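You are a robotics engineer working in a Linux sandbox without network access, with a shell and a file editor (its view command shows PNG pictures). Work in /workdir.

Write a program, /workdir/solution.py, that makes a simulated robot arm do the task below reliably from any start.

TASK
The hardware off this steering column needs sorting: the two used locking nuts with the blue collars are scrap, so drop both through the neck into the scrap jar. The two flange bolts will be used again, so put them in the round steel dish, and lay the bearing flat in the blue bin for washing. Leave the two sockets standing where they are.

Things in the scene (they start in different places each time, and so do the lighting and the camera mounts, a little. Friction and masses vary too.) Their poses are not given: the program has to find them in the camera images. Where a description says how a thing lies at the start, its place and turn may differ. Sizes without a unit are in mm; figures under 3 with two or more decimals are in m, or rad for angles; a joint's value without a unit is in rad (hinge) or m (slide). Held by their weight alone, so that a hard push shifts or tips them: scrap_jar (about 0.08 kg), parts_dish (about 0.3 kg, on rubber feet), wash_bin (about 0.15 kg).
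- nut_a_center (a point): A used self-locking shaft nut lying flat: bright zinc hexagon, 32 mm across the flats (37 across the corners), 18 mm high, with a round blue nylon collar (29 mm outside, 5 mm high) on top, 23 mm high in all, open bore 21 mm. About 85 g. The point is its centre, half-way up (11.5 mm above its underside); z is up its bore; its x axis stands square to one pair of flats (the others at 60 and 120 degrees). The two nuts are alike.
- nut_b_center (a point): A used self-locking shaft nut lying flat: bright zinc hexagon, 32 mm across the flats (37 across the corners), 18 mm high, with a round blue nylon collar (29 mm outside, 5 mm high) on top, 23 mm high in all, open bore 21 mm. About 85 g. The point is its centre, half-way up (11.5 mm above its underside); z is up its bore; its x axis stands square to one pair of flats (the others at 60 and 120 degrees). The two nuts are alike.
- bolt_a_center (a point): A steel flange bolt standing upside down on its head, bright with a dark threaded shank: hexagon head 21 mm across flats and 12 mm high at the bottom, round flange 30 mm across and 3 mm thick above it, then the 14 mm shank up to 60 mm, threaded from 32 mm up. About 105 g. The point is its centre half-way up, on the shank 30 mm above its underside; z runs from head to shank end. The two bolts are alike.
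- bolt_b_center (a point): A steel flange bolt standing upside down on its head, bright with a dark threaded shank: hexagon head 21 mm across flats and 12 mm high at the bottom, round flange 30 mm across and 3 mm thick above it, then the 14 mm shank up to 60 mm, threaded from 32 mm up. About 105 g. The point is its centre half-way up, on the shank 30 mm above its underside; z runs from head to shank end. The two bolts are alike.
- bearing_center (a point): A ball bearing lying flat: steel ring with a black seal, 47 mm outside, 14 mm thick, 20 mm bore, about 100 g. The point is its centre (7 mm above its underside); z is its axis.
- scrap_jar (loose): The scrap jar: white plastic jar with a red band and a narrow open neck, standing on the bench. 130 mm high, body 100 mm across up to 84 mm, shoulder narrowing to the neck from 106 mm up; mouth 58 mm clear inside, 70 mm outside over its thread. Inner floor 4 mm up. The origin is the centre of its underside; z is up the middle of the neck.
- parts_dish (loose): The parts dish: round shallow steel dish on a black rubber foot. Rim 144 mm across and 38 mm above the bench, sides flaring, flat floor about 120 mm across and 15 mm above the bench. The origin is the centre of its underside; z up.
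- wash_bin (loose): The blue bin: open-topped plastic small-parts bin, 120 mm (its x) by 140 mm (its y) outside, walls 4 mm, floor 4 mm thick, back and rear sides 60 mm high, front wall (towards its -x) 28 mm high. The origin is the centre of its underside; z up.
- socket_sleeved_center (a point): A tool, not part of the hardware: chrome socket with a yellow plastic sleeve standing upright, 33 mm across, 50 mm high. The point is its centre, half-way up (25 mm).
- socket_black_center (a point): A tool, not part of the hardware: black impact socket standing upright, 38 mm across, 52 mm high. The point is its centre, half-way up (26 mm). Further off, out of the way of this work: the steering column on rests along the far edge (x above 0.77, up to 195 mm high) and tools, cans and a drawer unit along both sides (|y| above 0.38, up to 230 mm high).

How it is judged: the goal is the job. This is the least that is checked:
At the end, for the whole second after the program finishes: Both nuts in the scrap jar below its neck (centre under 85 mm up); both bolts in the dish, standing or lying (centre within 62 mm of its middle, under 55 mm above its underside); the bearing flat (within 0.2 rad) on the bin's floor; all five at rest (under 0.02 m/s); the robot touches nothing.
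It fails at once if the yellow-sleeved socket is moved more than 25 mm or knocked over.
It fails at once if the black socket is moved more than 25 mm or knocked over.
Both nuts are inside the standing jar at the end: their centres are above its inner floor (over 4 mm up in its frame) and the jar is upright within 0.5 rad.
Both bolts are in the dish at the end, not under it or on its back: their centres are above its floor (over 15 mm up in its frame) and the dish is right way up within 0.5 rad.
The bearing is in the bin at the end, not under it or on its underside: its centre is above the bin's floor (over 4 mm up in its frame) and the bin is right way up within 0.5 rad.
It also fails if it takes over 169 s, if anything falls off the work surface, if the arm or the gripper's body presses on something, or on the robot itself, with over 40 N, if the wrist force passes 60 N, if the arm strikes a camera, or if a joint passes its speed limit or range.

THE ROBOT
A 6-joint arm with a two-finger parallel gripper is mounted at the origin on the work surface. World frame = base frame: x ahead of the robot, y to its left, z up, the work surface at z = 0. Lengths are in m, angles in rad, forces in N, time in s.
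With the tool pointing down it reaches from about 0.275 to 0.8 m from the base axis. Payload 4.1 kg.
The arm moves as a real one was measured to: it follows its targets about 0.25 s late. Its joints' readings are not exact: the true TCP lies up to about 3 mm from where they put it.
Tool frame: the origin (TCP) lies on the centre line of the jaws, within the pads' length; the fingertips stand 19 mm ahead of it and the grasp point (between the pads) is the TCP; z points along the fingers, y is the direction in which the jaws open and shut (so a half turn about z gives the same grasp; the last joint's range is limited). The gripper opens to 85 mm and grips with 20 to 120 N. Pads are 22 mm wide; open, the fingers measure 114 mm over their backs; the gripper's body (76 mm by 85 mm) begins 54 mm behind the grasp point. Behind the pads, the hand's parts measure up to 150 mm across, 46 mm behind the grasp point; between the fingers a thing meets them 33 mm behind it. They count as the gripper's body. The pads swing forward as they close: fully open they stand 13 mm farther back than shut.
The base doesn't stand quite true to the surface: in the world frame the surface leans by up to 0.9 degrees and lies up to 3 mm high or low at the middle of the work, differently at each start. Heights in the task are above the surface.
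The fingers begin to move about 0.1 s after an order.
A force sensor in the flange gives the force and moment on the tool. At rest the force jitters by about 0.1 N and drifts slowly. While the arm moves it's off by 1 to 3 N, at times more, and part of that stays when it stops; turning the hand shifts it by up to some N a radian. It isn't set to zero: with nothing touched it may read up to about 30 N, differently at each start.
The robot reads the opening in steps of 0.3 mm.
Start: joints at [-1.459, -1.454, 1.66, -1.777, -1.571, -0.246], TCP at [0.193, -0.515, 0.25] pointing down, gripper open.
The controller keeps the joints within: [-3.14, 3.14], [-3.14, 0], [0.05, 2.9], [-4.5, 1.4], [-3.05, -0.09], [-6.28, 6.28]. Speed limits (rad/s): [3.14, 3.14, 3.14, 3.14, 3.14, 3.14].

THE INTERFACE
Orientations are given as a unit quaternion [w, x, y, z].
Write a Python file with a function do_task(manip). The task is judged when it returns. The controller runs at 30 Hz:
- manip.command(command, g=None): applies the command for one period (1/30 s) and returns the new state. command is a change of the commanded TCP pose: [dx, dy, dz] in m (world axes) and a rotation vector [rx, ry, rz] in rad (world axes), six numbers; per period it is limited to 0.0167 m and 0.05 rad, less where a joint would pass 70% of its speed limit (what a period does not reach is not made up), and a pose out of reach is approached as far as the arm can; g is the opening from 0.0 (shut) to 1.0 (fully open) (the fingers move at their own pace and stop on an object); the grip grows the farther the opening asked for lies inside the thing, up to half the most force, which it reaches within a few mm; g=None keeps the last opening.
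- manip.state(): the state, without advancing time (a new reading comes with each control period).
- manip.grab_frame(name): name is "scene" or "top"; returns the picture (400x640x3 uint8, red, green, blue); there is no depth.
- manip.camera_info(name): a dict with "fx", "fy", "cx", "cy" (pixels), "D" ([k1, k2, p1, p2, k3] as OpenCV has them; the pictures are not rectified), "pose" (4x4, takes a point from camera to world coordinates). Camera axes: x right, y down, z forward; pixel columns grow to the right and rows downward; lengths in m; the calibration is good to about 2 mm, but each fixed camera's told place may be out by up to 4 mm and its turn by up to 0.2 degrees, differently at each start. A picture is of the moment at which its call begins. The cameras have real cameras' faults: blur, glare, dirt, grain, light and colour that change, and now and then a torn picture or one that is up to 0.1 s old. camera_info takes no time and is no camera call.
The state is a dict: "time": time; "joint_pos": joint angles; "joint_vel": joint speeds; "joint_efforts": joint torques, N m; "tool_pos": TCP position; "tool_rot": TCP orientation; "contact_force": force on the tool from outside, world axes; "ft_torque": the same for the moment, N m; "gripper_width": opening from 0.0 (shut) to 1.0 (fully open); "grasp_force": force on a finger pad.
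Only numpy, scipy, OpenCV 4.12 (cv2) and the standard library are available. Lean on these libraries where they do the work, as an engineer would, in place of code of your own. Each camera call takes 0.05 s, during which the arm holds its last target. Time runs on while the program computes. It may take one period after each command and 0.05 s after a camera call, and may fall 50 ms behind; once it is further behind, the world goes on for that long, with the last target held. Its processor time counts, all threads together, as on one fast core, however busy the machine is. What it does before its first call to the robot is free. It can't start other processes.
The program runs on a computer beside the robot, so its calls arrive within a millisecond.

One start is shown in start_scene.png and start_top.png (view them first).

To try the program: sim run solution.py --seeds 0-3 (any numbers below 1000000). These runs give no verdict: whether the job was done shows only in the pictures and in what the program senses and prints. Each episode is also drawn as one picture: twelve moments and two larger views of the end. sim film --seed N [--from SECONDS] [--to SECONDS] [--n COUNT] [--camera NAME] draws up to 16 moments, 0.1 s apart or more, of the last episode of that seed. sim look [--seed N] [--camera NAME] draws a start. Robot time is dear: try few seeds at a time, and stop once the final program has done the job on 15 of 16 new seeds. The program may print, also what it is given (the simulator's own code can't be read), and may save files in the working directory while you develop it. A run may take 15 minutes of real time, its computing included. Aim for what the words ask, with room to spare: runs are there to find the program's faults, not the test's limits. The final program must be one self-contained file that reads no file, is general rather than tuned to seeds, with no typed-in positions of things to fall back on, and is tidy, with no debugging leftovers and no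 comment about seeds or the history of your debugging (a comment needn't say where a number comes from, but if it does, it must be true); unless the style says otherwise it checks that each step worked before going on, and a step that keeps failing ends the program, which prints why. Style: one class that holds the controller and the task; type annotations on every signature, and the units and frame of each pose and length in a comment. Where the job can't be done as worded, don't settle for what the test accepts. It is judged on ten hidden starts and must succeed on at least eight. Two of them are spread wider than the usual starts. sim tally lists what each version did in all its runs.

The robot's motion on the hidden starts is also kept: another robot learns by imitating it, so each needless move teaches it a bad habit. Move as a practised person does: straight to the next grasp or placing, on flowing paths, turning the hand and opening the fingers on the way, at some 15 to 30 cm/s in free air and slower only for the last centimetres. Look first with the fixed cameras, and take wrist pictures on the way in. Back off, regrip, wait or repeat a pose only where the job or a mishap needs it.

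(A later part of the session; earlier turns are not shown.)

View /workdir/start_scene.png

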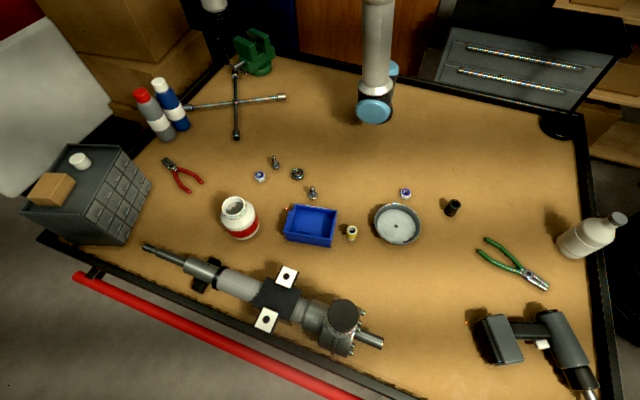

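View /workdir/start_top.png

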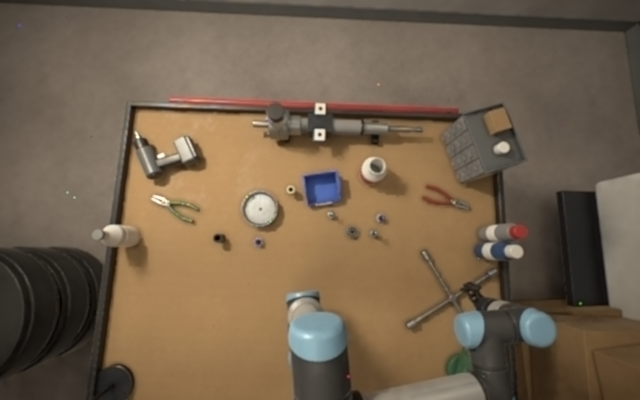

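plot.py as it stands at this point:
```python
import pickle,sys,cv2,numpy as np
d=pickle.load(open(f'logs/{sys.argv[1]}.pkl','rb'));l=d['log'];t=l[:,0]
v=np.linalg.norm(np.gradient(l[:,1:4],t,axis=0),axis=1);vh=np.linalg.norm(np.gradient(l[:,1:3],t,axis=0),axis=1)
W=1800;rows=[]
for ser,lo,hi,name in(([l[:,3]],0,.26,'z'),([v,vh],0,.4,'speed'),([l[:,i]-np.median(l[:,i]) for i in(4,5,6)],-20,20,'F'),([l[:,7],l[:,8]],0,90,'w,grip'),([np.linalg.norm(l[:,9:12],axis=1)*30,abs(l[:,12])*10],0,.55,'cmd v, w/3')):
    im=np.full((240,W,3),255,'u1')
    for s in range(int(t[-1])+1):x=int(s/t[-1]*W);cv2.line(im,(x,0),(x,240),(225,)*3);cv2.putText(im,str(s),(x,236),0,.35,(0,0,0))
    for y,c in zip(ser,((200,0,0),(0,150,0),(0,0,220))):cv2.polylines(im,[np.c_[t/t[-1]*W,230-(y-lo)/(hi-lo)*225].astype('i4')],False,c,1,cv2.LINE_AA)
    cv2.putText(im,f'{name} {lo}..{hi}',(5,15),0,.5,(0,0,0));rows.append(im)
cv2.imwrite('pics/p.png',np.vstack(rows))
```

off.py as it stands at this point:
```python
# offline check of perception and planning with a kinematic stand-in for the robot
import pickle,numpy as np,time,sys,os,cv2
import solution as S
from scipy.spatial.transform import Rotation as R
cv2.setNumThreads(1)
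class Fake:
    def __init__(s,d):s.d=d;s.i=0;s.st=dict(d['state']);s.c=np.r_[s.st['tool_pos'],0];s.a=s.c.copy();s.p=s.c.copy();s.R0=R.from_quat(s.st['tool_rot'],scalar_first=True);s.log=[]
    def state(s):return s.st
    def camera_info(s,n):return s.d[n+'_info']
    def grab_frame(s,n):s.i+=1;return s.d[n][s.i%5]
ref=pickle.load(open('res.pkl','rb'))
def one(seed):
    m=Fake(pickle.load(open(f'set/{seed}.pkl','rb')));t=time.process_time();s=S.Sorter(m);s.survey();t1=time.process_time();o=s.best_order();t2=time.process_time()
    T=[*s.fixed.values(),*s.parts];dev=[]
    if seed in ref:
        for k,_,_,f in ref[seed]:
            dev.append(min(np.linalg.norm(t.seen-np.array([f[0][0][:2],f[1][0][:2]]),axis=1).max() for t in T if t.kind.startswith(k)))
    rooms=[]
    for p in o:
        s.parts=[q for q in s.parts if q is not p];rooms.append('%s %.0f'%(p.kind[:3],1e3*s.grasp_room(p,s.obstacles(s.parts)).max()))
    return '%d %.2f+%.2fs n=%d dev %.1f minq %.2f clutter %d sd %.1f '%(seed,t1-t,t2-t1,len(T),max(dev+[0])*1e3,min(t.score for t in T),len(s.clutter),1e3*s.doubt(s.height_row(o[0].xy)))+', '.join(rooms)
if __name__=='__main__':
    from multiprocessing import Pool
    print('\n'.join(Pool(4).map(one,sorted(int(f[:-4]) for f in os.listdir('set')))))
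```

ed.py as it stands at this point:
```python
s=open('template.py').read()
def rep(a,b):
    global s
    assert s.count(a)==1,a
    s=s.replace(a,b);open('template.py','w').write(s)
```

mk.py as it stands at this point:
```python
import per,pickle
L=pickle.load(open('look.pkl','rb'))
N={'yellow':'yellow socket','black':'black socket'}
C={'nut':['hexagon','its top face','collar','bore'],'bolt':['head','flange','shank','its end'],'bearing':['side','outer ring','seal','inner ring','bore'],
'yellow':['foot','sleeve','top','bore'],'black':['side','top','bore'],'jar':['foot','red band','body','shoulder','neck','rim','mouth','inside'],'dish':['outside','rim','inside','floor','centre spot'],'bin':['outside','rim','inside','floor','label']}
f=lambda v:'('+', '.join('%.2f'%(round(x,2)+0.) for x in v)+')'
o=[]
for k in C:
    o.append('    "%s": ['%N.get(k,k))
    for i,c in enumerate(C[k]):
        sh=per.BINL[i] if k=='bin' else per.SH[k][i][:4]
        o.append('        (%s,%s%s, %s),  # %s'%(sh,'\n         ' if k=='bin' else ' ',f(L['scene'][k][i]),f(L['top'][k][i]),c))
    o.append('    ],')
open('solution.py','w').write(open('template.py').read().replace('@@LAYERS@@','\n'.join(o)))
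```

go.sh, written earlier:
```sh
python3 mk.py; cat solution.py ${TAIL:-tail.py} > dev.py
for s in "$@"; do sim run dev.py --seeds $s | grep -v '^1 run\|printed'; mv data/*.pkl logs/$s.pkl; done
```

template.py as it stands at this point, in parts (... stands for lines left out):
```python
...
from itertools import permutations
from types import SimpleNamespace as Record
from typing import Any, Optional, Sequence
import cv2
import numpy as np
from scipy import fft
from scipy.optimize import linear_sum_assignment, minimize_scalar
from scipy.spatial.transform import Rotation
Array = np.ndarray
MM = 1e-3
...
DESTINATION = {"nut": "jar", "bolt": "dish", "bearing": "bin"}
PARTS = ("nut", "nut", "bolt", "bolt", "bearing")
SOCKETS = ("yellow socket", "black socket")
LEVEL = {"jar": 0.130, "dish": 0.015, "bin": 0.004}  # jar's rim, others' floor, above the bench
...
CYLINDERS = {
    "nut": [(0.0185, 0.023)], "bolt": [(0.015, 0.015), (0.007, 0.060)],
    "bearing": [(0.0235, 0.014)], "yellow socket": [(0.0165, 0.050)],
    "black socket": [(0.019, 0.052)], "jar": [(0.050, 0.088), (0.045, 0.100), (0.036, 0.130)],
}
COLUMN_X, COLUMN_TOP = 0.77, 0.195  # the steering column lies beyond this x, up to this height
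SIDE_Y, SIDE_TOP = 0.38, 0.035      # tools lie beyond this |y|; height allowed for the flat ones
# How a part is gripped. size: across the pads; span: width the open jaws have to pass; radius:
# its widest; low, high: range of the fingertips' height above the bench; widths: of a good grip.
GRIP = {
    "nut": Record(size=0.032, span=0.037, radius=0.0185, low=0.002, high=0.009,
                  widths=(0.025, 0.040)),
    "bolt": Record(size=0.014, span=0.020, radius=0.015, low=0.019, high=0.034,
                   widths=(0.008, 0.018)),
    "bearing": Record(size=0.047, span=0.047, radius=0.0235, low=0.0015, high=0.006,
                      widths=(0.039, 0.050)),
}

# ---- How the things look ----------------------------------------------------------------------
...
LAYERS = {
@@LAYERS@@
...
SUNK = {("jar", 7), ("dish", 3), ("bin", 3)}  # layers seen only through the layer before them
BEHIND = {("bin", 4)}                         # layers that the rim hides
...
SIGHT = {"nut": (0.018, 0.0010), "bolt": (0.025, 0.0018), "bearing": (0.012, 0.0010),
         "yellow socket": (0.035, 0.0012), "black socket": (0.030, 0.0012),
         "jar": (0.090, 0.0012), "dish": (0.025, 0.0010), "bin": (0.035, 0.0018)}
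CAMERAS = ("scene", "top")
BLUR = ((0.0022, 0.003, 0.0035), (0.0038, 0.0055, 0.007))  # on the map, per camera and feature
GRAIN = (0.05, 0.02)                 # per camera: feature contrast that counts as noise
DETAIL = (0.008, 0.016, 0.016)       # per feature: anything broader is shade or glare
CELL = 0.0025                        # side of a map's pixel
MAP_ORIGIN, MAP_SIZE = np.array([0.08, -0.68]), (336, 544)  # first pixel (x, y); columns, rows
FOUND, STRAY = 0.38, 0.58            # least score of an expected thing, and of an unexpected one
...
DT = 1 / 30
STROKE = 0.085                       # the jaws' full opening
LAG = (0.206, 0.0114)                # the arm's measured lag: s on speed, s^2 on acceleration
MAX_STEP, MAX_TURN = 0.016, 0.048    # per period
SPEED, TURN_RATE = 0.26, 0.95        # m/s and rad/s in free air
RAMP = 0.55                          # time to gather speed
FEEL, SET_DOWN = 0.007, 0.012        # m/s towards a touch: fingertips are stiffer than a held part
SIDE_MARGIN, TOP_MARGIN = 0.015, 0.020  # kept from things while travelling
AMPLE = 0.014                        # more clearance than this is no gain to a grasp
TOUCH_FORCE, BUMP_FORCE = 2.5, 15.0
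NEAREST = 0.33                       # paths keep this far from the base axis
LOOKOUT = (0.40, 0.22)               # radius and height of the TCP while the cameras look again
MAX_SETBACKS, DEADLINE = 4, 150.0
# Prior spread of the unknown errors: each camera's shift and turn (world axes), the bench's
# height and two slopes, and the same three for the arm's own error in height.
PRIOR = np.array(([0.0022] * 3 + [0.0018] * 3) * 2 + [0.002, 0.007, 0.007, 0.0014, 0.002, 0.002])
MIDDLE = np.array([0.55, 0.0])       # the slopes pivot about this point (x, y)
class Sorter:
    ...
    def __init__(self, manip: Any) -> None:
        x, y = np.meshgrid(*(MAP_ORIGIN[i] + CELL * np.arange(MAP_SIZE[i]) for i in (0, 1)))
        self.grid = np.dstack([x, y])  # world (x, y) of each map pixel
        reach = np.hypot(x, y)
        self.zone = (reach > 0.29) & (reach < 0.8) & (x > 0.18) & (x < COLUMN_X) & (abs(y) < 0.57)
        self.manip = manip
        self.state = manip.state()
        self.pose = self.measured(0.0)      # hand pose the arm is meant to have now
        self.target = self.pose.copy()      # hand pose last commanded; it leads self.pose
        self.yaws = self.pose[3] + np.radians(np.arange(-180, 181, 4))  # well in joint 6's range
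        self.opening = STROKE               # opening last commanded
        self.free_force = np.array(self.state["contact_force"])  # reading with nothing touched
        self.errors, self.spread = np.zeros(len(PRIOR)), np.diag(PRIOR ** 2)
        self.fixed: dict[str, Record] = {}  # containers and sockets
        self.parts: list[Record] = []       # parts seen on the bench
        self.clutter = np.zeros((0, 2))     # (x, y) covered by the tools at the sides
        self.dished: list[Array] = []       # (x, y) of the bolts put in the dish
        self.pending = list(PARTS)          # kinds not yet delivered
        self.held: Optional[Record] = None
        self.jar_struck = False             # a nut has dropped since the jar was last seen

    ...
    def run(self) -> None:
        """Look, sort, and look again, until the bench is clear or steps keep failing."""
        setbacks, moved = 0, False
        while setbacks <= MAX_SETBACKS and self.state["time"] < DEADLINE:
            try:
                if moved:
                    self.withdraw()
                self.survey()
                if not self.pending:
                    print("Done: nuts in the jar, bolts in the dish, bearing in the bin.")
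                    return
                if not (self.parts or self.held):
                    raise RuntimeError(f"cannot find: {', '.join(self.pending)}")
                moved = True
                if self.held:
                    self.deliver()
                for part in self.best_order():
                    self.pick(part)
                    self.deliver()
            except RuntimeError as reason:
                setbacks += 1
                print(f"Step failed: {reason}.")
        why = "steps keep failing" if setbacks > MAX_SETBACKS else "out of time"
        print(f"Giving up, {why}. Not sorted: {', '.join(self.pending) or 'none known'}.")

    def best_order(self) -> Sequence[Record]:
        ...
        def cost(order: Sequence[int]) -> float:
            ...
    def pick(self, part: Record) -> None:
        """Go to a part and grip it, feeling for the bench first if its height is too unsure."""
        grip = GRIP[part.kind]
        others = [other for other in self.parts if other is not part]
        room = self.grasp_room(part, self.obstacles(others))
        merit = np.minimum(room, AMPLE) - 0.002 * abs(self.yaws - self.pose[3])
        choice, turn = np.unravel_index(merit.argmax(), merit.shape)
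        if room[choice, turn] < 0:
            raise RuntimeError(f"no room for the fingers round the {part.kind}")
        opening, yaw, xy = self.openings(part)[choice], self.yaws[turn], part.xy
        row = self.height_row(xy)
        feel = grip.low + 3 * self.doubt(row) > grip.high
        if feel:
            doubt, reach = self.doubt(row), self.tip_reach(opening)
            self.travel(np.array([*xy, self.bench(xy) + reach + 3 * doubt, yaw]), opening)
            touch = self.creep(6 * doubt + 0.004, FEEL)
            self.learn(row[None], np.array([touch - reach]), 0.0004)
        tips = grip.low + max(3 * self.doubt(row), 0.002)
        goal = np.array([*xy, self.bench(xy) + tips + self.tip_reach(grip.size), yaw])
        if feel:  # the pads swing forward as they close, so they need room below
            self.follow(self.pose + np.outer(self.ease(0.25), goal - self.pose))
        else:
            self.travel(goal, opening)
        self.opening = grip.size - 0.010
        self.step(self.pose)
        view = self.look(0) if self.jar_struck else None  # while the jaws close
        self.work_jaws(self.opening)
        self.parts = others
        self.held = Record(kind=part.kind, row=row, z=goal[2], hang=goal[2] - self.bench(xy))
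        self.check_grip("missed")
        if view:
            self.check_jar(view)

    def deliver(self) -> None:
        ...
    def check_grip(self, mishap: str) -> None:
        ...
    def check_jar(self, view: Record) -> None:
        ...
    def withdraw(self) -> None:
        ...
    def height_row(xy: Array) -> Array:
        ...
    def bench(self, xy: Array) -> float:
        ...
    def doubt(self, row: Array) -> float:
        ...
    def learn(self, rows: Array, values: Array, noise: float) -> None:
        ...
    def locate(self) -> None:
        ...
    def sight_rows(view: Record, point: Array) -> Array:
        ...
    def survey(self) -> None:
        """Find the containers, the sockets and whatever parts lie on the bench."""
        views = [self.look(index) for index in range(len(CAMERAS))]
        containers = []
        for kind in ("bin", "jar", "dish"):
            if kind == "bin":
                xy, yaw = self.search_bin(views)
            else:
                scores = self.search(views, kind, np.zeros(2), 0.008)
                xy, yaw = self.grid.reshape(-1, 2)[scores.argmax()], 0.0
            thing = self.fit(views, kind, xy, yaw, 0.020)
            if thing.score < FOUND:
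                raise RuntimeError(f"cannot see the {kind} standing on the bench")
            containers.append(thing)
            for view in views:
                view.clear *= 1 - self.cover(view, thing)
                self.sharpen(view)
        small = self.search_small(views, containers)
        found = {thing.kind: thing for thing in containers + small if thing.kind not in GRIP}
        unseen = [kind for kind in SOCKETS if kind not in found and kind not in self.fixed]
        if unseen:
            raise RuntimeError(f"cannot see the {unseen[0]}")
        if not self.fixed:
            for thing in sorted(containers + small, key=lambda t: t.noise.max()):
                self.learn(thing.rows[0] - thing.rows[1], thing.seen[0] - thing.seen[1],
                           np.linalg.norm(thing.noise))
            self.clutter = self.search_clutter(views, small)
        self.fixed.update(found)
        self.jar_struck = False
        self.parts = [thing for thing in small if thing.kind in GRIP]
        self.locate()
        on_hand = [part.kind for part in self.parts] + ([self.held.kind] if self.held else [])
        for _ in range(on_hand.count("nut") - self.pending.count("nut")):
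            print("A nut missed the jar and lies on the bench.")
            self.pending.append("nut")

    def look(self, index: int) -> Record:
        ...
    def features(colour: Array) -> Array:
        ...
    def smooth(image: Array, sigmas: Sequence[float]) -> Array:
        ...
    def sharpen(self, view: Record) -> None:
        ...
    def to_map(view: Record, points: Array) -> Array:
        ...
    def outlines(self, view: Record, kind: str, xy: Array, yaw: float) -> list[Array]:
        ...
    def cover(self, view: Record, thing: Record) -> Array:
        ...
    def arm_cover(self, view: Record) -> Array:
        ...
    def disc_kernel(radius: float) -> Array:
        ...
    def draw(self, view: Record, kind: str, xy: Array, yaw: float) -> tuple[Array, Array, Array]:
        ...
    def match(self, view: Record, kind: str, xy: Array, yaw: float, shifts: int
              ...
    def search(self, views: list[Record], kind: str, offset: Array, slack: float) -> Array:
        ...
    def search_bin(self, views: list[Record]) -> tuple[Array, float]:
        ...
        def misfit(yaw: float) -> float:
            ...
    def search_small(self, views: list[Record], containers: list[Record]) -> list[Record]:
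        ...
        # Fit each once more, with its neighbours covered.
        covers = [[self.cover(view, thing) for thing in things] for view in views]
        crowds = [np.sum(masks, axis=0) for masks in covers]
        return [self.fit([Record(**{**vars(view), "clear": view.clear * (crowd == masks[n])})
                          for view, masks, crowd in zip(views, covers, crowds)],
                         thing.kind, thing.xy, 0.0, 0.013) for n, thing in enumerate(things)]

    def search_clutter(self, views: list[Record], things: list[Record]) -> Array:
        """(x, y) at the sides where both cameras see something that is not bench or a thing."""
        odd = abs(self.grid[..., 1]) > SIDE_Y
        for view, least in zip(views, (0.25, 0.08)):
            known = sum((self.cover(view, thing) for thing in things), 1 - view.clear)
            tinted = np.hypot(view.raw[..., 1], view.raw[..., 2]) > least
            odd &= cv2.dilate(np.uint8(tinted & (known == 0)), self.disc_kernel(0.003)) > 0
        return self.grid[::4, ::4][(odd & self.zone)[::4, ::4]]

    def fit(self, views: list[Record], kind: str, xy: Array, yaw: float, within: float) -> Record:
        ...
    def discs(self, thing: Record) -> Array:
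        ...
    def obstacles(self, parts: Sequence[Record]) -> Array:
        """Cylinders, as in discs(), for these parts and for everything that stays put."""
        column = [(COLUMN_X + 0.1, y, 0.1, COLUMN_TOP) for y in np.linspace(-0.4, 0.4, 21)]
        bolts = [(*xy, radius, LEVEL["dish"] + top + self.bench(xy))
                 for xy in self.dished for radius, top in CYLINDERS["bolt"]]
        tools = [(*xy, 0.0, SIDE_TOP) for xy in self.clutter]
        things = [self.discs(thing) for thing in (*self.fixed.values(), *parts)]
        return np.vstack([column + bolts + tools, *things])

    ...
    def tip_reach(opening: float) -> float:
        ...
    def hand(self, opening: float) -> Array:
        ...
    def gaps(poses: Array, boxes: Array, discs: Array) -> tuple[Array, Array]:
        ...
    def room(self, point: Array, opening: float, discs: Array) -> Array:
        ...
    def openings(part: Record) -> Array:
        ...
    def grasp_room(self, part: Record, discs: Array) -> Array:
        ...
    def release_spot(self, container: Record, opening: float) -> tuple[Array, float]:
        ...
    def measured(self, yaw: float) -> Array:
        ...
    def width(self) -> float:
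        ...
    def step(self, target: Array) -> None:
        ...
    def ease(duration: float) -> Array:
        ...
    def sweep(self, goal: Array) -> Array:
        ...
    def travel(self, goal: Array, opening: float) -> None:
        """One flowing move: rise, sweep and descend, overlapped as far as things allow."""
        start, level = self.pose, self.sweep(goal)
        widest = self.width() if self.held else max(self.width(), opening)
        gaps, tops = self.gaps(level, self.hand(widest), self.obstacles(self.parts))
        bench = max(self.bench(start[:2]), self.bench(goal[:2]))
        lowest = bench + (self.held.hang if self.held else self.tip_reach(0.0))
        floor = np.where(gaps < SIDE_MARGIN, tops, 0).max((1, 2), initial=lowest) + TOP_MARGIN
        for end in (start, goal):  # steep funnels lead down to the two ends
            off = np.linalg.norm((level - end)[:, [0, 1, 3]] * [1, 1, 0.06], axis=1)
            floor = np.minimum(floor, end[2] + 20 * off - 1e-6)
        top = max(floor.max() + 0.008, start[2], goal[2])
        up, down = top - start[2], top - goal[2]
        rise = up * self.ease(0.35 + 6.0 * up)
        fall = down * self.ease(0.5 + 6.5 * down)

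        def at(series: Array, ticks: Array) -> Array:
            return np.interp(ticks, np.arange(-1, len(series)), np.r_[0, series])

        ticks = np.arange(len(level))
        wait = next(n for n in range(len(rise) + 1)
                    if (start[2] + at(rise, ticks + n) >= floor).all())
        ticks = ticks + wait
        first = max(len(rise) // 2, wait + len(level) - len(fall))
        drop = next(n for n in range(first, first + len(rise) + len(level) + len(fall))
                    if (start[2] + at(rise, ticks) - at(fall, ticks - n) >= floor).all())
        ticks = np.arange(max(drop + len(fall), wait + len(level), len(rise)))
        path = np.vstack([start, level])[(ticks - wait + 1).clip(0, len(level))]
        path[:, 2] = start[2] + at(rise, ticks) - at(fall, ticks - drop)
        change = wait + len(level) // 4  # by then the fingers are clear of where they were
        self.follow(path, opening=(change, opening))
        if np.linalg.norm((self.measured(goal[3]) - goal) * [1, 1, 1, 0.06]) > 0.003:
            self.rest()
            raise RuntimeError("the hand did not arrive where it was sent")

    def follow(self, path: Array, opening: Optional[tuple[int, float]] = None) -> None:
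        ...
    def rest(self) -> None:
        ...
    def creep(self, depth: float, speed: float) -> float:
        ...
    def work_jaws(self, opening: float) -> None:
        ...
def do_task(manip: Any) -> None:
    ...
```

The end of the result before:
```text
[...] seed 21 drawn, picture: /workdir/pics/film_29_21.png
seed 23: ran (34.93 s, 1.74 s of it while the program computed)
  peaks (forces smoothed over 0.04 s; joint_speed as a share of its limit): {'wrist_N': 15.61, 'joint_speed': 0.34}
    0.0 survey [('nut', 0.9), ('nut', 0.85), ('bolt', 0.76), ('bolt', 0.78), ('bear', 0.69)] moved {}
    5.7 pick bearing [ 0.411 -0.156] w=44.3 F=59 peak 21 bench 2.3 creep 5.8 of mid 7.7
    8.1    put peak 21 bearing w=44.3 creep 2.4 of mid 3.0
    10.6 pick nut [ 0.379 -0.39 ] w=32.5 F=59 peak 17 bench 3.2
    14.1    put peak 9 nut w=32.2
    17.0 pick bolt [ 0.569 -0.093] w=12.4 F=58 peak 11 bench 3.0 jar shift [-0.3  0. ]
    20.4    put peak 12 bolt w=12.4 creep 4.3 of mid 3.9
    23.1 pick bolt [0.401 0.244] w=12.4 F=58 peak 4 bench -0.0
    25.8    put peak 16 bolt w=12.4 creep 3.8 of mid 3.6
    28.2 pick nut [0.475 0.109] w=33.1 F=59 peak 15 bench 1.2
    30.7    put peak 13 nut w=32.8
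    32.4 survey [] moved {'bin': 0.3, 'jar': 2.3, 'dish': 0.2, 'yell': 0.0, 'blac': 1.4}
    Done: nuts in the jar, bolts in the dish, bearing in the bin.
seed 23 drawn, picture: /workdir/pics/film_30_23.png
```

```bash
cd /workdir; cat > ends.py <<'E'
import pickle,sys,cv2,numpy as np
def patch(frames,info,xy,z,h=.1,n=240):
    img=np.mean(np.array(frames,'f4'),0);img=255*(img/np.percentile(img,99.5)).clip(0,1)**.7
    a=np.linspace(h,-h,n);X,Y=np.meshgrid(xy[0]+a,xy[1]+a,indexing='ij');T=info['pose'];C=(np.stack([X,Y,0*X+z],-1)-T[:3,3])@T[:3,:3]
    return cv2.remap(img.astype('f4'),(C[...,0]/C[...,2]*info['fx']+info['cx']).astype('f4'),(C[...,1]/C[...,2]*info['fy']+info['cy']).astype('f4'),cv2.INTER_CUBIC).clip(0,255).astype('u1')
rows=[]
for s in sys.argv[1:]:
    d=pickle.load(open(f'logs/{s}.pkl','rb'));f=d['fixed']
    r=[patch(d['scene_end'],d['scene_info'],f[k],z) for k,z in(('dish',.02),('bin',.02),('jar',.1))]+[patch(d['top_end'],d['top_info'],f[k],z) for k,z in(('bin',.02),('jar',.1))]
    r+=[patch(fr,d['scene_info'],p,.13,.06) for p,fr in d['snaps'][:2]];r+=[0*r[0]]*(7-len(r))
    r=np.hstack(r);cv2.putText(r,s,(5,20),0,.7,(255,255,255),2);rows.append(r)
cv2.imwrite('pics/e.png',np.vstack(rows)[...,::-1])
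E
python3 ends.py 14 11 21 23; python3 plot.py 21
```

View /workdir/pics/e.png

View /workdir/pics/p.png

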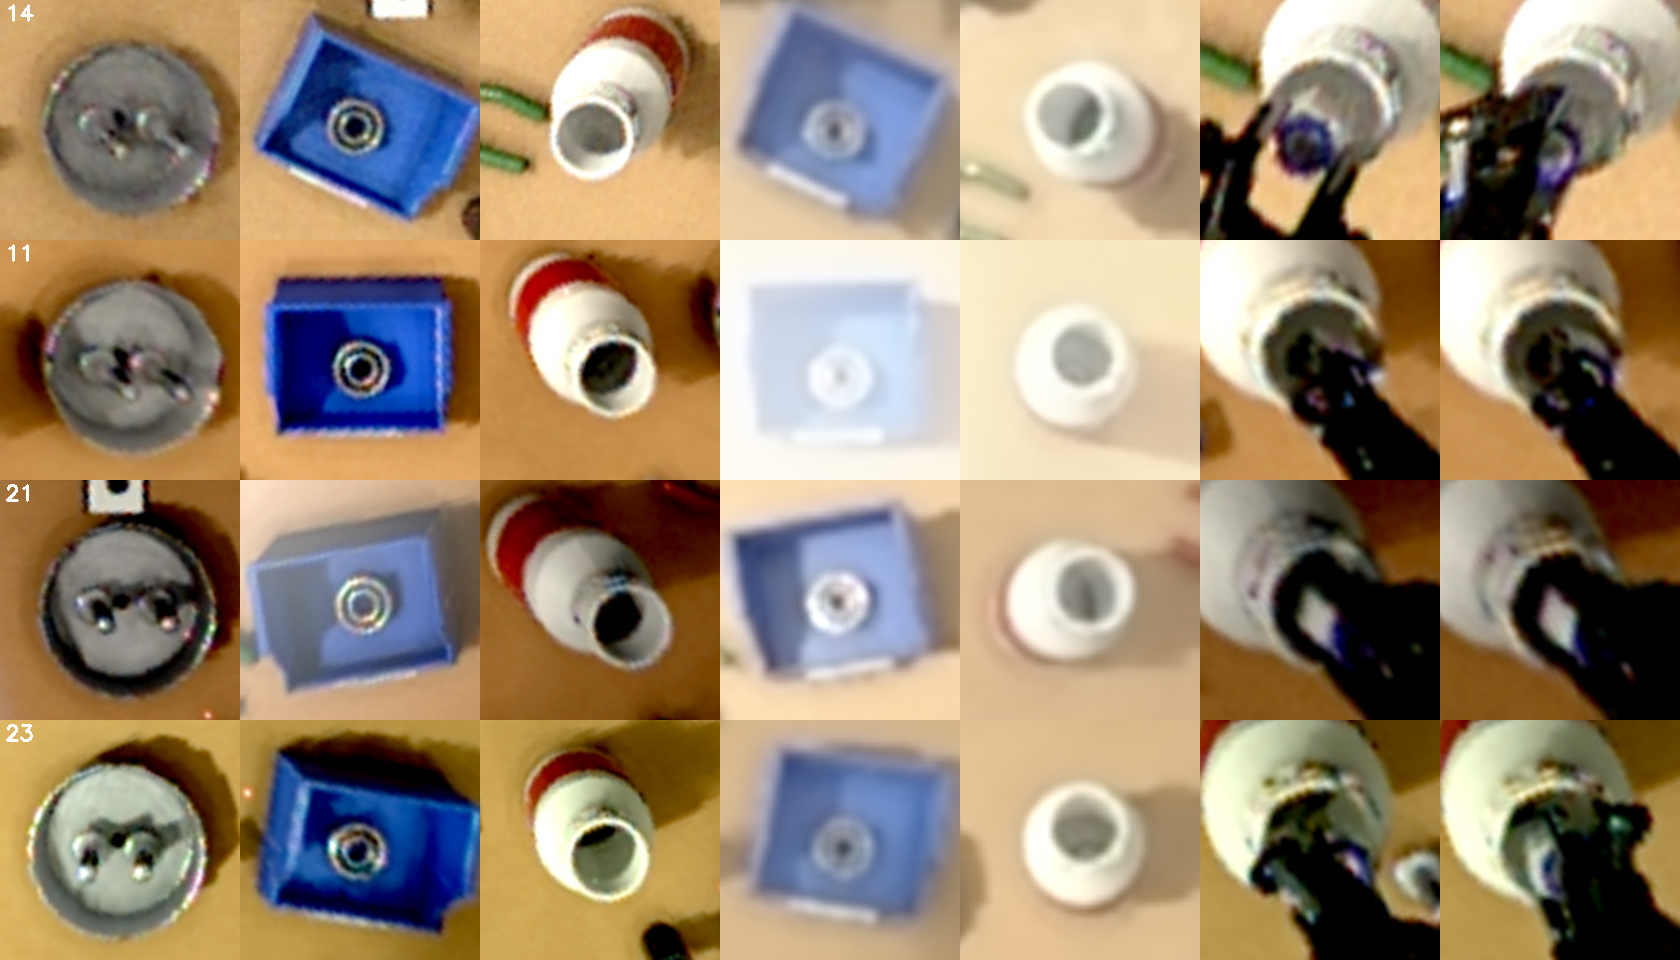

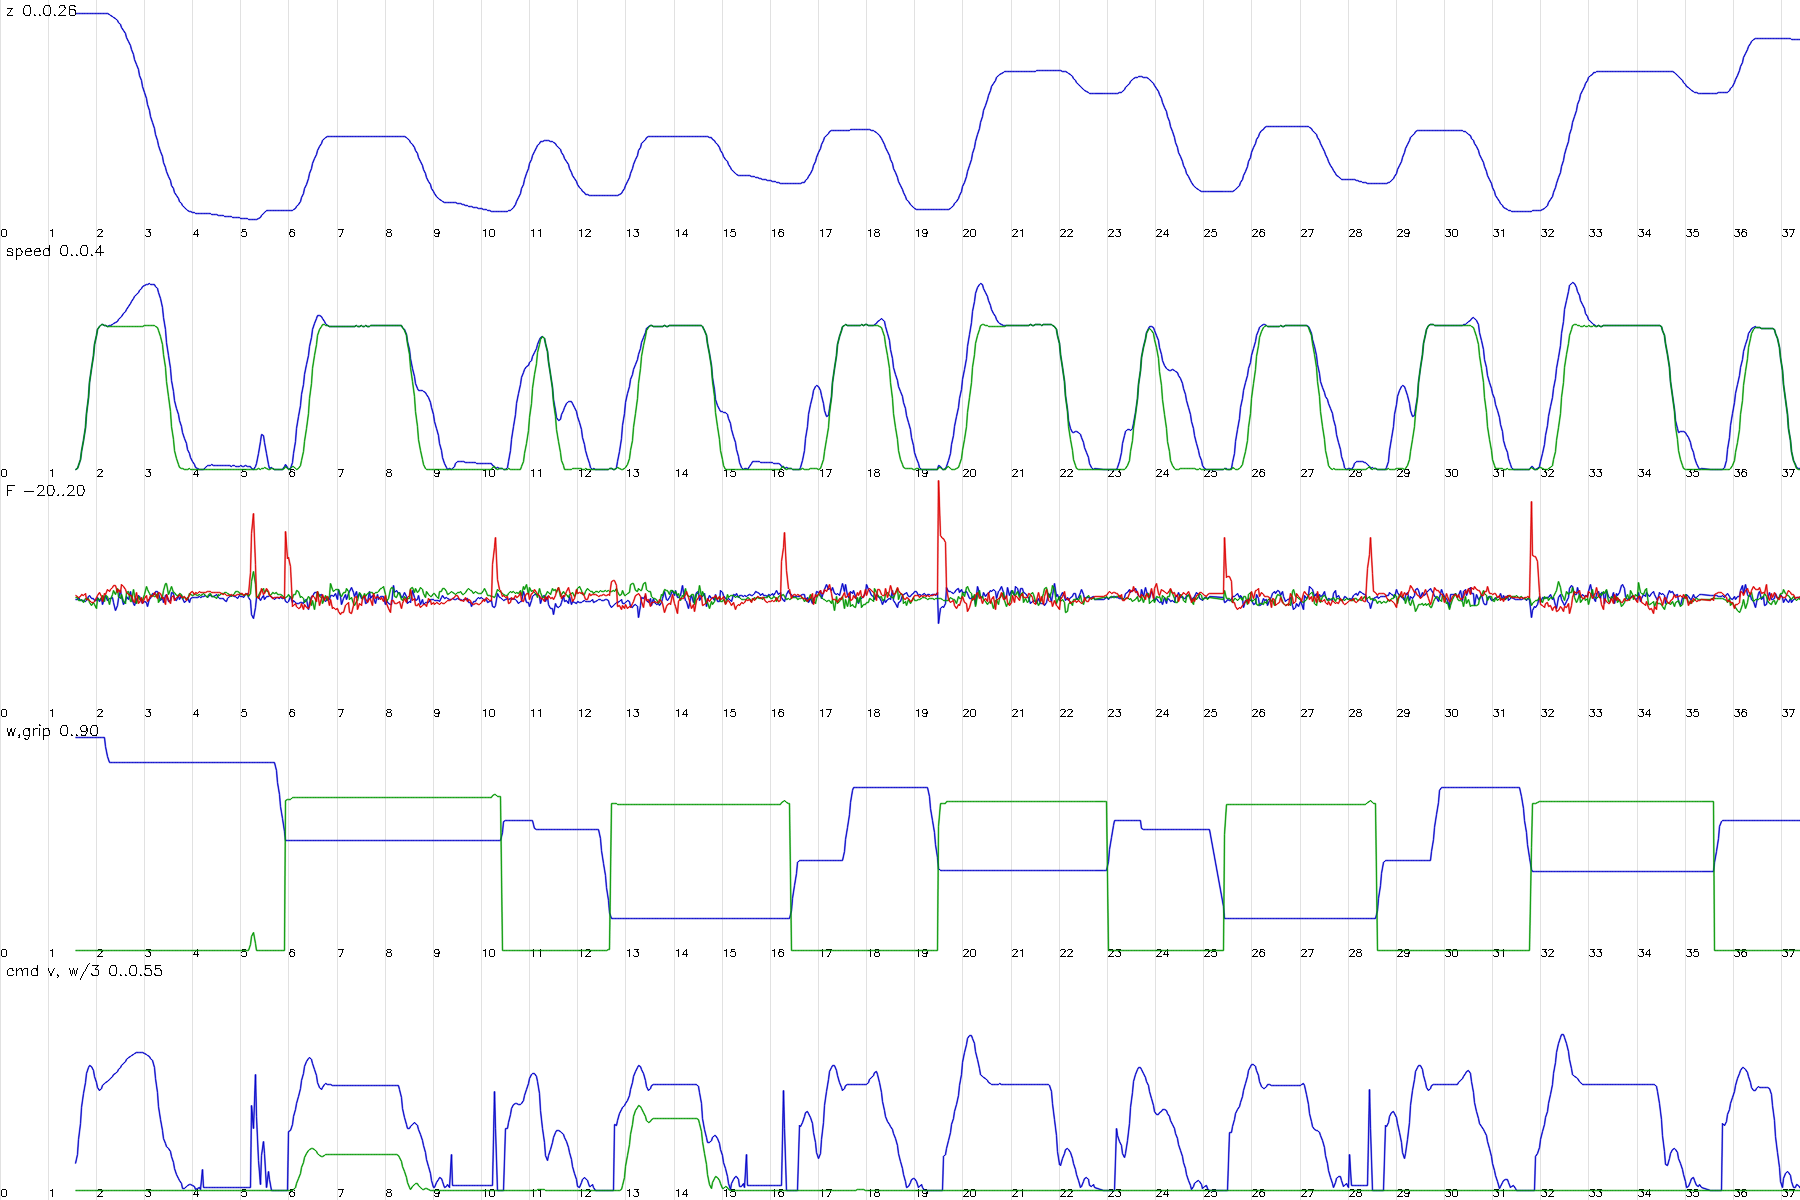

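```bash
cd /workdir; cat > jar.py <<'E'
import pickle,sys,cv2,numpy as np
import solution as S
from off import Fake
src=open('ends.py').read().split('rows=[]')[0];exec(src)
rows=[]
for sd in sys.argv[1:]:
    d=pickle.load(open(f'logs/{sd}.pkl','rb'));s=S.Sorter(Fake(d));s.survey();j=s.fixed['jar']
    e=dict(d,scene=d['scene_end'],top=d['top_end'],state=d['end_state']);s2=S.Sorter(Fake(e));s2.pending=[];s2.fixed=dict(s.fixed);s2.survey()
    print(sd,j.xy.round(3),((s2.fixed['jar'].seen-j.seen)*1e3).round(1).tolist(),'cam diff',((j.seen[0]-j.seen[1])*1e3).round(1))
    r=[patch(d['scene'],d['scene_info'],j.xy,.13,.06,400)]+[patch(fr,d['scene_info'],j.xy,.13,.06,400) for p,fr in d['snaps'][:2]]+[patch(d['scene_end'],d['scene_info'],j.xy,.13,.06,400)]
    for im in r:cv2.circle(im,(200,200),int(29/.3),(0,255,0),1)
    eye=d['scene_info']['pose'][:3,3]
    for im,(p,fr) in zip(r[1:],d['snaps']):
        for dz,rad in((-.019-.005,.017),(-.019-.005+.023,.0145)):
            g=eye[:2]+(p[:2]-eye[:2])*(eye[2]-.13)/(eye[2]-p[2]-dz);q=200-(g-j.xy)[::-1]/.0003
            cv2.circle(im,tuple(q.astype(int)),int(rad/.0003),(255,0,0),1)
    rows.append(np.hstack(r))
cv2.imwrite('pics/e.png',np.vstack(rows)[...,::-1])
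E
python3 jar.py 14 21 23 11
```

View /workdir/pics/e.png

```text
14 [0.544 0.386] [[-0.7, -0.1], [-0.7, -0.1]] cam diff [ 0.9 -2. ]
21 [ 0.519 -0.345] [[0.8, -4.7], [0.6, -4.4]] cam diff [-10.7  -6.3]
23 [ 0.64  -0.006] [[-0.3, 2.5], [-0.4, 2.2]] cam diff [-6.3  2.9]
11 [ 0.557 -0.115] [[-0.6, -0.5], [-0.6, -0.5]] cam diff [ 1.8 -2.6]
```

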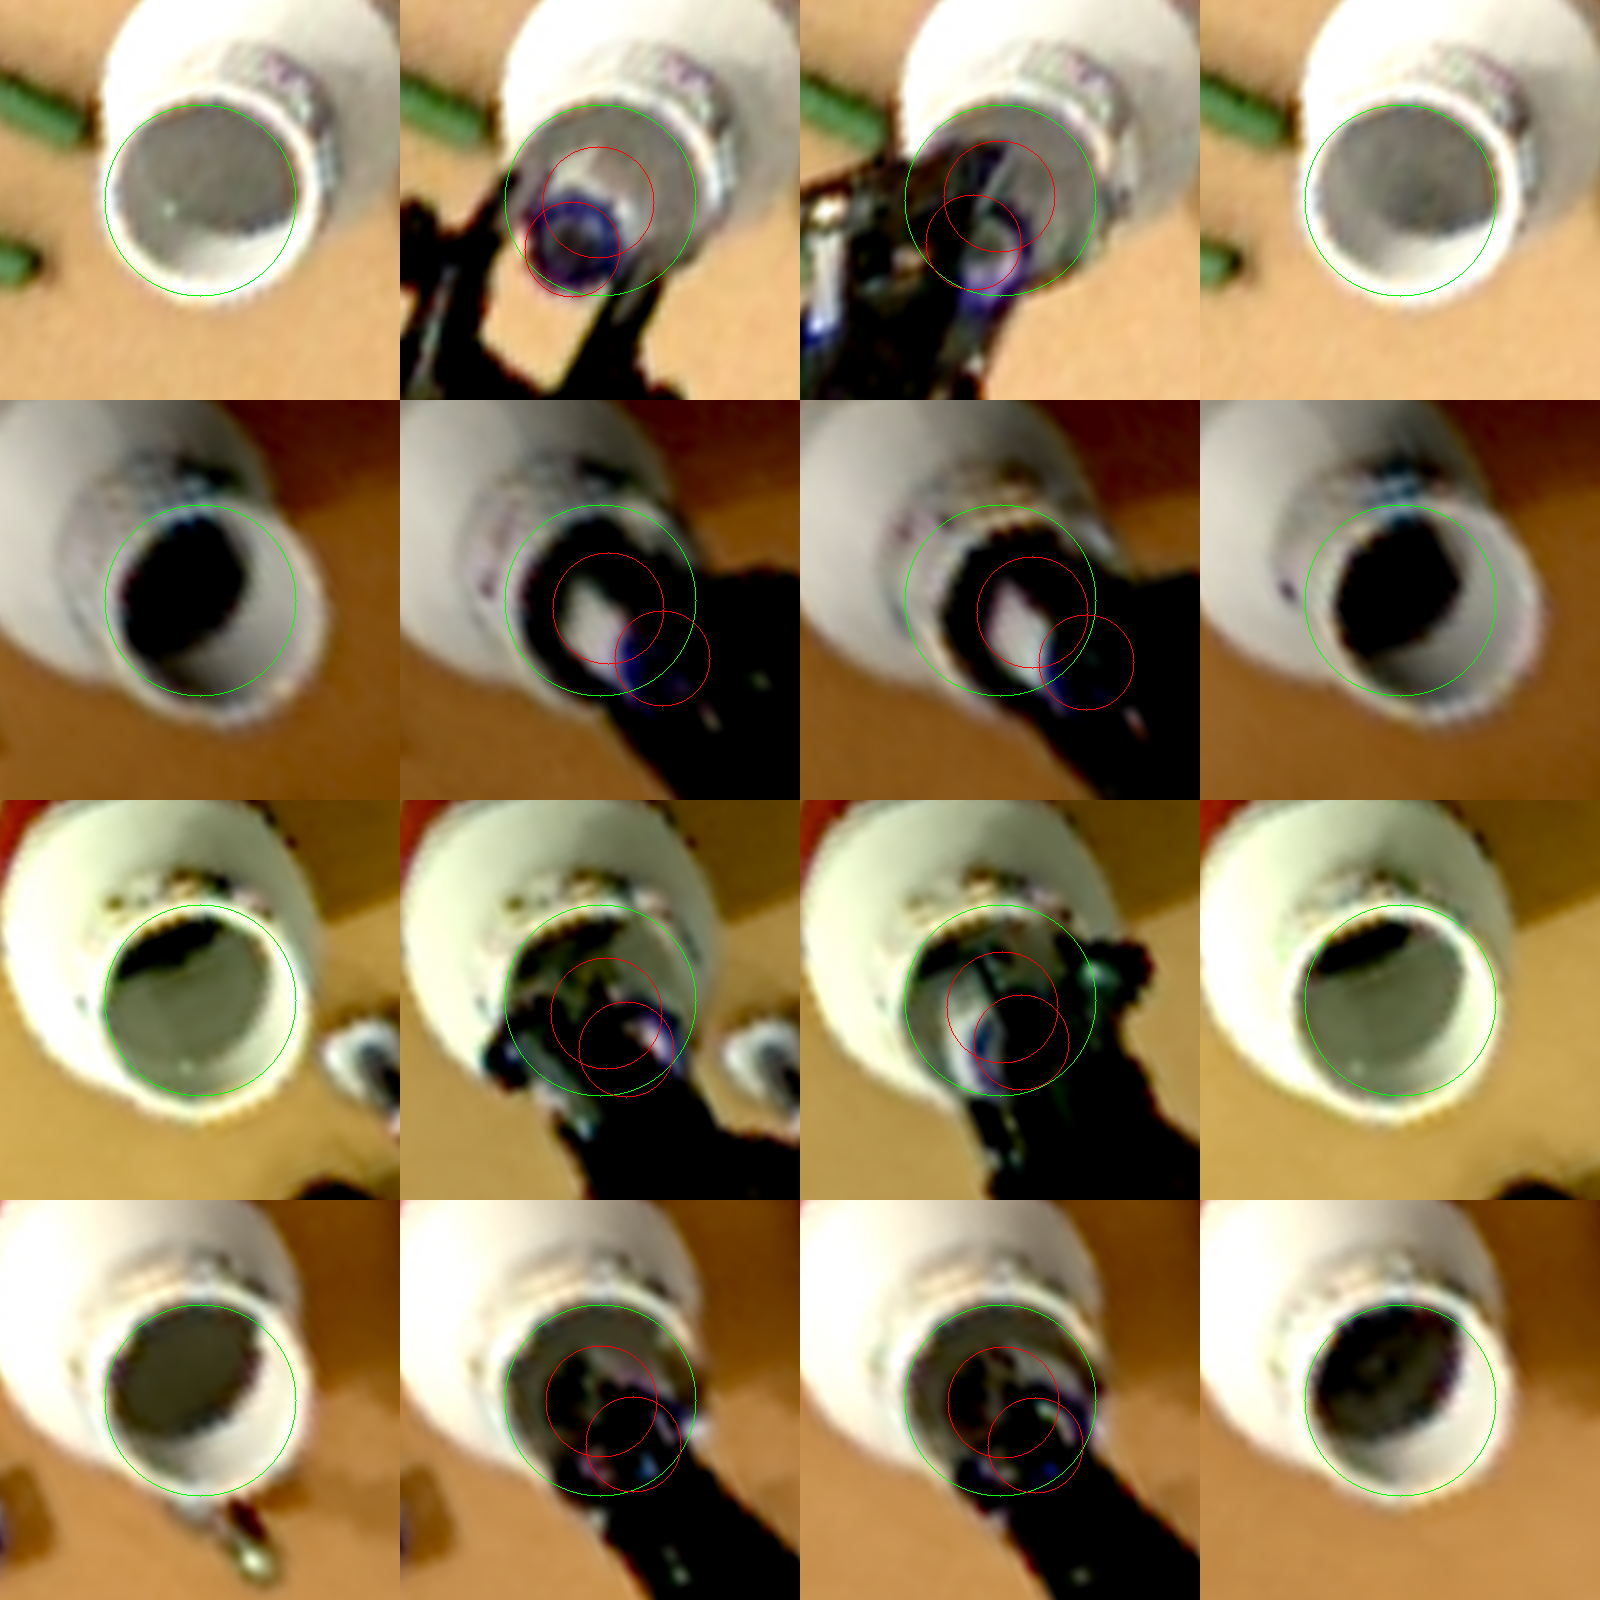

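```bash
cd /workdir; python3 - <<'E'
import pickle,numpy as np,itertools
res=pickle.load(open('res.pkl','rb'));D={};P={}
for s,r in res.items():
    T=[(k,(f[0][0][:2]+f[1][0][:2])/2,f[0][0][2]) for k,_,_,f in r]
    for k,p,y in T:P.setdefault(k,[]).append([np.hypot(*p),np.arctan2(p[1],p[0]),*p,y])
    for (a,p,_),(b,q,_) in itertools.combinations(T,2):D.setdefault((a,b),[]).append(np.linalg.norm(p-q))
for k,v in D.items():print(k,(np.sort(v)[:5]*1e3).round())
for k,v in P.items():print(k,np.min(v,0).round(2),np.max(v,0).round(2))
E
```

```text
('bin', 'jar') [165. 173. 177. 186. 220.]
('bin', 'dish') [230. 238. 245. 262. 266.]
('bin', 'nut') [129. 143. 150. 152. 159.]
('bin', 'bolt') [119. 120. 122. 127. 128.]
('bin', 'bearing') [130. 133. 154. 168. 169.]
('bin', 'yellow') [127. 153. 169. 191. 193.]
('bin', 'black') [143. 147. 157. 183. 186.]
('jar', 'dish') [161. 197. 198. 202. 206.]
('jar', 'nut') [114. 117. 124. 125. 126.]
('jar', 'bolt') [ 95.  99. 106. 112. 133.]
('jar', 'bearing') [122. 123. 158. 160. 173.]
('jar', 'yellow') [104. 121. 152. 163. 169.]
('jar', 'black') [108. 116. 140. 158. 187.]
('dish', 'nut') [112. 116. 118. 127. 155.]
('dish', 'bolt') [129. 144. 146. 154. 183.]
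('dish', 'bearing') [ 94. 106. 108. 120. 123.]
('dish', 'yellow') [138. 161. 203. 214. 222.]
('dish', 'black') [122. 132. 145. 149. 173.]
('nut', 'nut') [ 73.  93. 102. 105. 107.]
('nut', 'bolt') [62. 66. 73. 84. 86.]
('nut', 'bearing') [ 95.  96. 113. 116. 121.]
('nut', 'yellow') [60. 66. 69. 75. 78.]
('nut', 'black') [ 73.  75.  79. 118. 124.]
('bolt', 'bolt') [ 91.  94. 110. 114. 134.]
('bolt', 'bearing') [ 66.  77.  91. 106. 112.]
('bolt', 'yellow') [ 56.  88.  99. 105. 109.]
('bolt', 'black') [ 67.  76.  88. 149. 155.]
('bearing', 'yellow') [108. 119. 140. 177. 192.]
('bearing', 'black') [ 73. 105. 112. 117. 123.]
('yellow', 'black') [ 70. 109. 109. 110. 129.]
bin [ 0.57 -0.48  0.52 -0.32 -0.5 ] [0.71 0.6  0.7  0.38 0.36]
jar [ 0.57 -0.63  0.48 -0.37  0.  ] [0.72 0.62 0.71 0.39 0.  ]
dish [ 0.54 -0.55  0.49 -0.35  0.  ] [0.72 0.58 0.71 0.35 0.  ]
nut [ 0.43 -0.87  0.34 -0.43  0.  ] [0.64 0.76 0.59 0.39 0.  ]
bolt [ 0.43 -0.77  0.31 -0.4   0.  ] [0.62 0.86 0.59 0.45 0.  ]
bearing [ 0.44 -0.82  0.37 -0.44  0.  ] [0.65 0.87 0.63 0.45 0.  ]
yellow [ 0.43 -0.72  0.37 -0.36  0.  ] [0.58 0.66 0.56 0.36 0.  ]
black [ 0.41 -0.8   0.37 -0.39  0.  ] [0.69 0.8  0.67 0.39 0.  ]
```

```bash
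cd /workdir; export OMP_NUM_THREADS=1 OPENBLAS_NUM_THREADS=1; python3 - <<'E'
from ed import rep
rep("low=0.019, high=0.034","low=0.024, high=0.038")
rep("TOUCH_FORCE, BUMP_FORCE = 2.5, 15.0","TOUCH_FORCE, BUMP_FORCE = 3.5, 15.0")
rep("""        merit = np.minimum(room, AMPLE) - 0.002 * abs(self.yaws - self.pose[3])
        choice, turn = np.unravel_index(merit.argmax(), merit.shape)
        if room[choice, turn] < 0:
""","""        merit = (np.minimum(room, AMPLE) + 0.6 * self.grasp_room(part, self.tools).clip(0, AMPLE)
                 - 0.002 * abs(self.yaws - self.pose[3]))
        choice, turn = np.unravel_index(merit.argmax(), merit.shape)
        if room[choice, turn] < -0.002:  # the boxes overstate the hand a little
""")
rep("self.clutter = np.zeros((0, 2))     # (x, y) covered by the tools at the sides","self.tools = np.zeros((0, 4))       # the tools at the sides, as in discs()")
rep("self.clutter = self.search_clutter(views, small)","self.tools = self.search_tools(views, small)")
rep('''def search_clutter(self, views: list[Record], things: list[Record]) -> Array:
        """(x, y) at the sides where both cameras see something that is not bench or a thing."""''','''def search_tools(self, views: list[Record], things: list[Record]) -> Array:
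        """Pins, as in discs(), at the sides where both cameras see neither bench nor a thing."""''')
rep("        return self.grid[::4, ::4][(odd & self.zone)[::4, ::4]]","""        pins = self.grid[::4, ::4][(odd & self.zone)[::4, ::4]]
        return np.c_[pins, np.tile([0.0, SIDE_TOP], (len(pins), 1))]""")
rep("        tools = [(*xy, 0.0, SIDE_TOP) for xy in self.clutter]\n","")
rep("column + bolts + tools, *things","column + bolts, *things")
rep("for these parts and for everything that stays put","for these parts, the fixed things and the column")
rep("""        gaps, tops = self.gaps(level, self.hand(widest), self.obstacles(self.parts))
""","""        discs = np.vstack([self.obstacles(self.parts), self.tools])
        gaps, tops = self.gaps(level, self.hand(widest), discs)
""")
rep("""                print(f"Step failed: {reason}.")
""","""                print(f"Step failed: {reason}.")
                self.spread[12:, 12:] += np.diag(PRIOR[12:] ** 2)  # trust the bench's height less
""")
E
sed -i 's/s.clutter/s.tools/' off.py; sed -i 's/SNAP=True/SNAP=False/' tail.py; python3 mk.py; python3 off.py | cut -d' ' -f1,3,8- 
python3 - <<'E'
import pickle,numpy as np
# force noise while creeping, before contact
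for s in(4,14,11,21,23):
    l=pickle.load(open(f'logs/{s}.pkl','rb'))['log'];m=[]
    cr=np.where((l[:,11]<-1.9e-4)&(l[:,11]>-4.1e-4)&(abs(np.gradient(l[:,11]))<1e-7))[0]
    for i in cr:
        if i+2 in cr: m.append(l[i,6]-np.median(l[i-6:i,6]))
    print(s,np.std(m).round(2),np.max(m).round(2))
E
cp tail.py fault.py; cat >> fault.py <<'E'
_Dev=Dev
class Dev(_Dev):
    missed=False; spilt=False
    def pick(s,p):
        if p.kind=='bolt' and not s.missed:
            s.missed=True; p.xy=p.xy+[-.05,0]
        super().pick(p)
    def release_spot(s,c,o):
        xy,yaw=super().release_spot(c,o)
        if c.kind=='jar' and not s.spilt:
            s.spilt=True; xy=xy+[-.10,0.0]
        return xy,yaw
E
TAIL=fault.py bash go.sh 10
```

```text
0 n=10 clutter 88 sd 2.6 bol 14, bol 14, bea 14, nut 14, nut 14
1 n=10 clutter 139 sd 2.9 bea 14, bol 14, nut 14, nut 14, bol 14
2 n=10 clutter 146 sd 2.7 nut 14, bea 14, nut 14, bol 14, bol 14
3 n=10 clutter 125 sd 2.8 bea 14, bol 14, nut 14, bol 14, nut 14
4 n=10 clutter 159 sd 3.0 bol 14, bea 7, bol 14, nut 14, nut 14
5 n=10 clutter 106 sd 3.3 bea 14, bol 14, bol 14, nut 14, nut 14
6 n=10 clutter 125 sd 3.1 nut 14, nut 14, bea 14, bol 14, bol 14
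7 n=10 clutter 146 sd 3.0 bol 14, bol 14, bea 14, nut 14, nut 14
8 n=10 clutter 140 sd 2.5 bol 14, bea 14, nut 14, bol 14, nut 14
9 n=10 clutter 105 sd 2.6 bea 14, nut 14, bol 14, bol 14, nut 14
10 n=10 clutter 149 sd 2.9 bea 14, bol 14, nut 14, nut 14, bol 14
11 n=10 clutter 95 sd 2.9 bol 14, bea 8, nut 14, nut 14, bol 14
12 n=10 clutter 115 sd 2.6 bol 10, bol 14, bea 14, nut 14, nut 14
13 n=10 clutter 90 sd 3.0 nut 14, nut 14, bea 14, bol 14, bol 14
14 n=10 clutter 121 sd 3.2 bea 14, nut 14, bol 14, nut 14, bol 8
15 n=10 clutter 149 sd 2.7 bea 14, bol 14, nut 14, nut 14, bol 14
16 n=10 clutter 81 sd 2.4 bea 14, nut 14, bol 14, bol 14, nut 14
17 n=10 clutter 110 sd 2.5 bol 14, bea 14, bol 14, nut 14, nut 14
18 n=10 clutter 142 sd 3.1 bea 14, bol 14, nut 14, nut 14, bol 14
19 n=10 clutter 106 sd 3.1 nut 14, nut 14, bea 14, bol 14, bol 14
20 n=10 clutter 156 sd 2.8 bol 14, bea 14, nut 14, nut 14, bol 14
21 n=10 clutter 107 sd 2.6 bea 14, bol 14, nut 14, bol 14, nut 14
22 n=10 clutter 148 sd 3.0 bol 14, bea 14, bol 14, nut 14, nut 14
23 n=10 clutter 138 sd 2.6 bea 14, nut 14, bol 14, bol 14, nut 14
4 0.27 0.61
14 0.3 0.79
11 0.28 0.48
21 0.37 0.9
23 0.32 0.75
seed 10: ran (52.28 s, 3.18 s of it while the program computed)
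  peaks (forces smoothed over 0.04 s; joint_speed as a share of its limit): {'wrist_N': 12.05, 'joint_speed': 0.41}
    0.0 survey [('nut', 0.92), ('nut', 0.87), ('bolt', 0.86), ('bolt', 0.83), ('bear', 0.71)] moved {}
    5.6 pick bearing [ 0.401 -0.34 ] w=44.3 F=60 peak 14 bench -0.5 creep 7.4 of mid 8.8
    9.4    put peak 15 bearing w=44.3 creep 6.7 of mid 5.5
    12.3 pick bolt [ 0.405 -0.036] w=31.2 F=0 peak 3 bench 0.8
    Step failed: missed the bolt (jaws at 4 mm).
    13.8 survey [('nut', 0.87), ('bolt', 0.83), ('nut', 0.87), ('bolt', 0.73)] moved {'bin': 0.1, 'jar': 0.0, 'dish': 0.0, 'yell': 0.1, 'blac': 0.1}
    17.3 pick bolt [ 0.457 -0.037] w=12.1 F=59 peak 2 bench 0.6
    20.7    put peak 11 bolt w=12.1 creep 8.1 of mid 7.5
    25.2 pick nut [0.415 0.389] w=33.1 F=59 peak 13 bench 3.6 creep 10.2 of mid 11.6
    28.9    put peak 6 nut w=32.8
    31.0 pick nut [ 0.407 -0.126] w=33.1 F=58 peak 17 bench 1.4 jar shift [ 0.1 -0. ]
    33.3    put peak 13 nut w=32.8
    35.7 pick bolt [ 0.578 -0.09 ] w=12.1 F=59 peak 7 bench 0.2 jar shift [ 0.4 -1. ]
    39.3    put peak 14 bolt w=12.1 creep 3.3 of mid 4.0
    A nut missed the jar and lies on the bench.
    41.3 survey [('nut', 0.9)] moved {'bin': 0.1, 'jar': 0.6, 'dish': 0.2, 'yell': 0.8, 'blac': 0.0}
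    45.8 pick nut [ 0.451 -0.304] w=32.2 F=59 peak 18 bench -0.6
    48.1    put peak 9 nut w=32.2
    49.8 survey [] moved {'bin': 0.1, 'jar': 1.8, 'dish': 0.0, 'yell': 0.8, 'blac': 0.1}
    Done: nuts in the jar, bolts in the dish, bearing in the bin.
seed 10 drawn, picture: /workdir/pics/film_31_10.png
```

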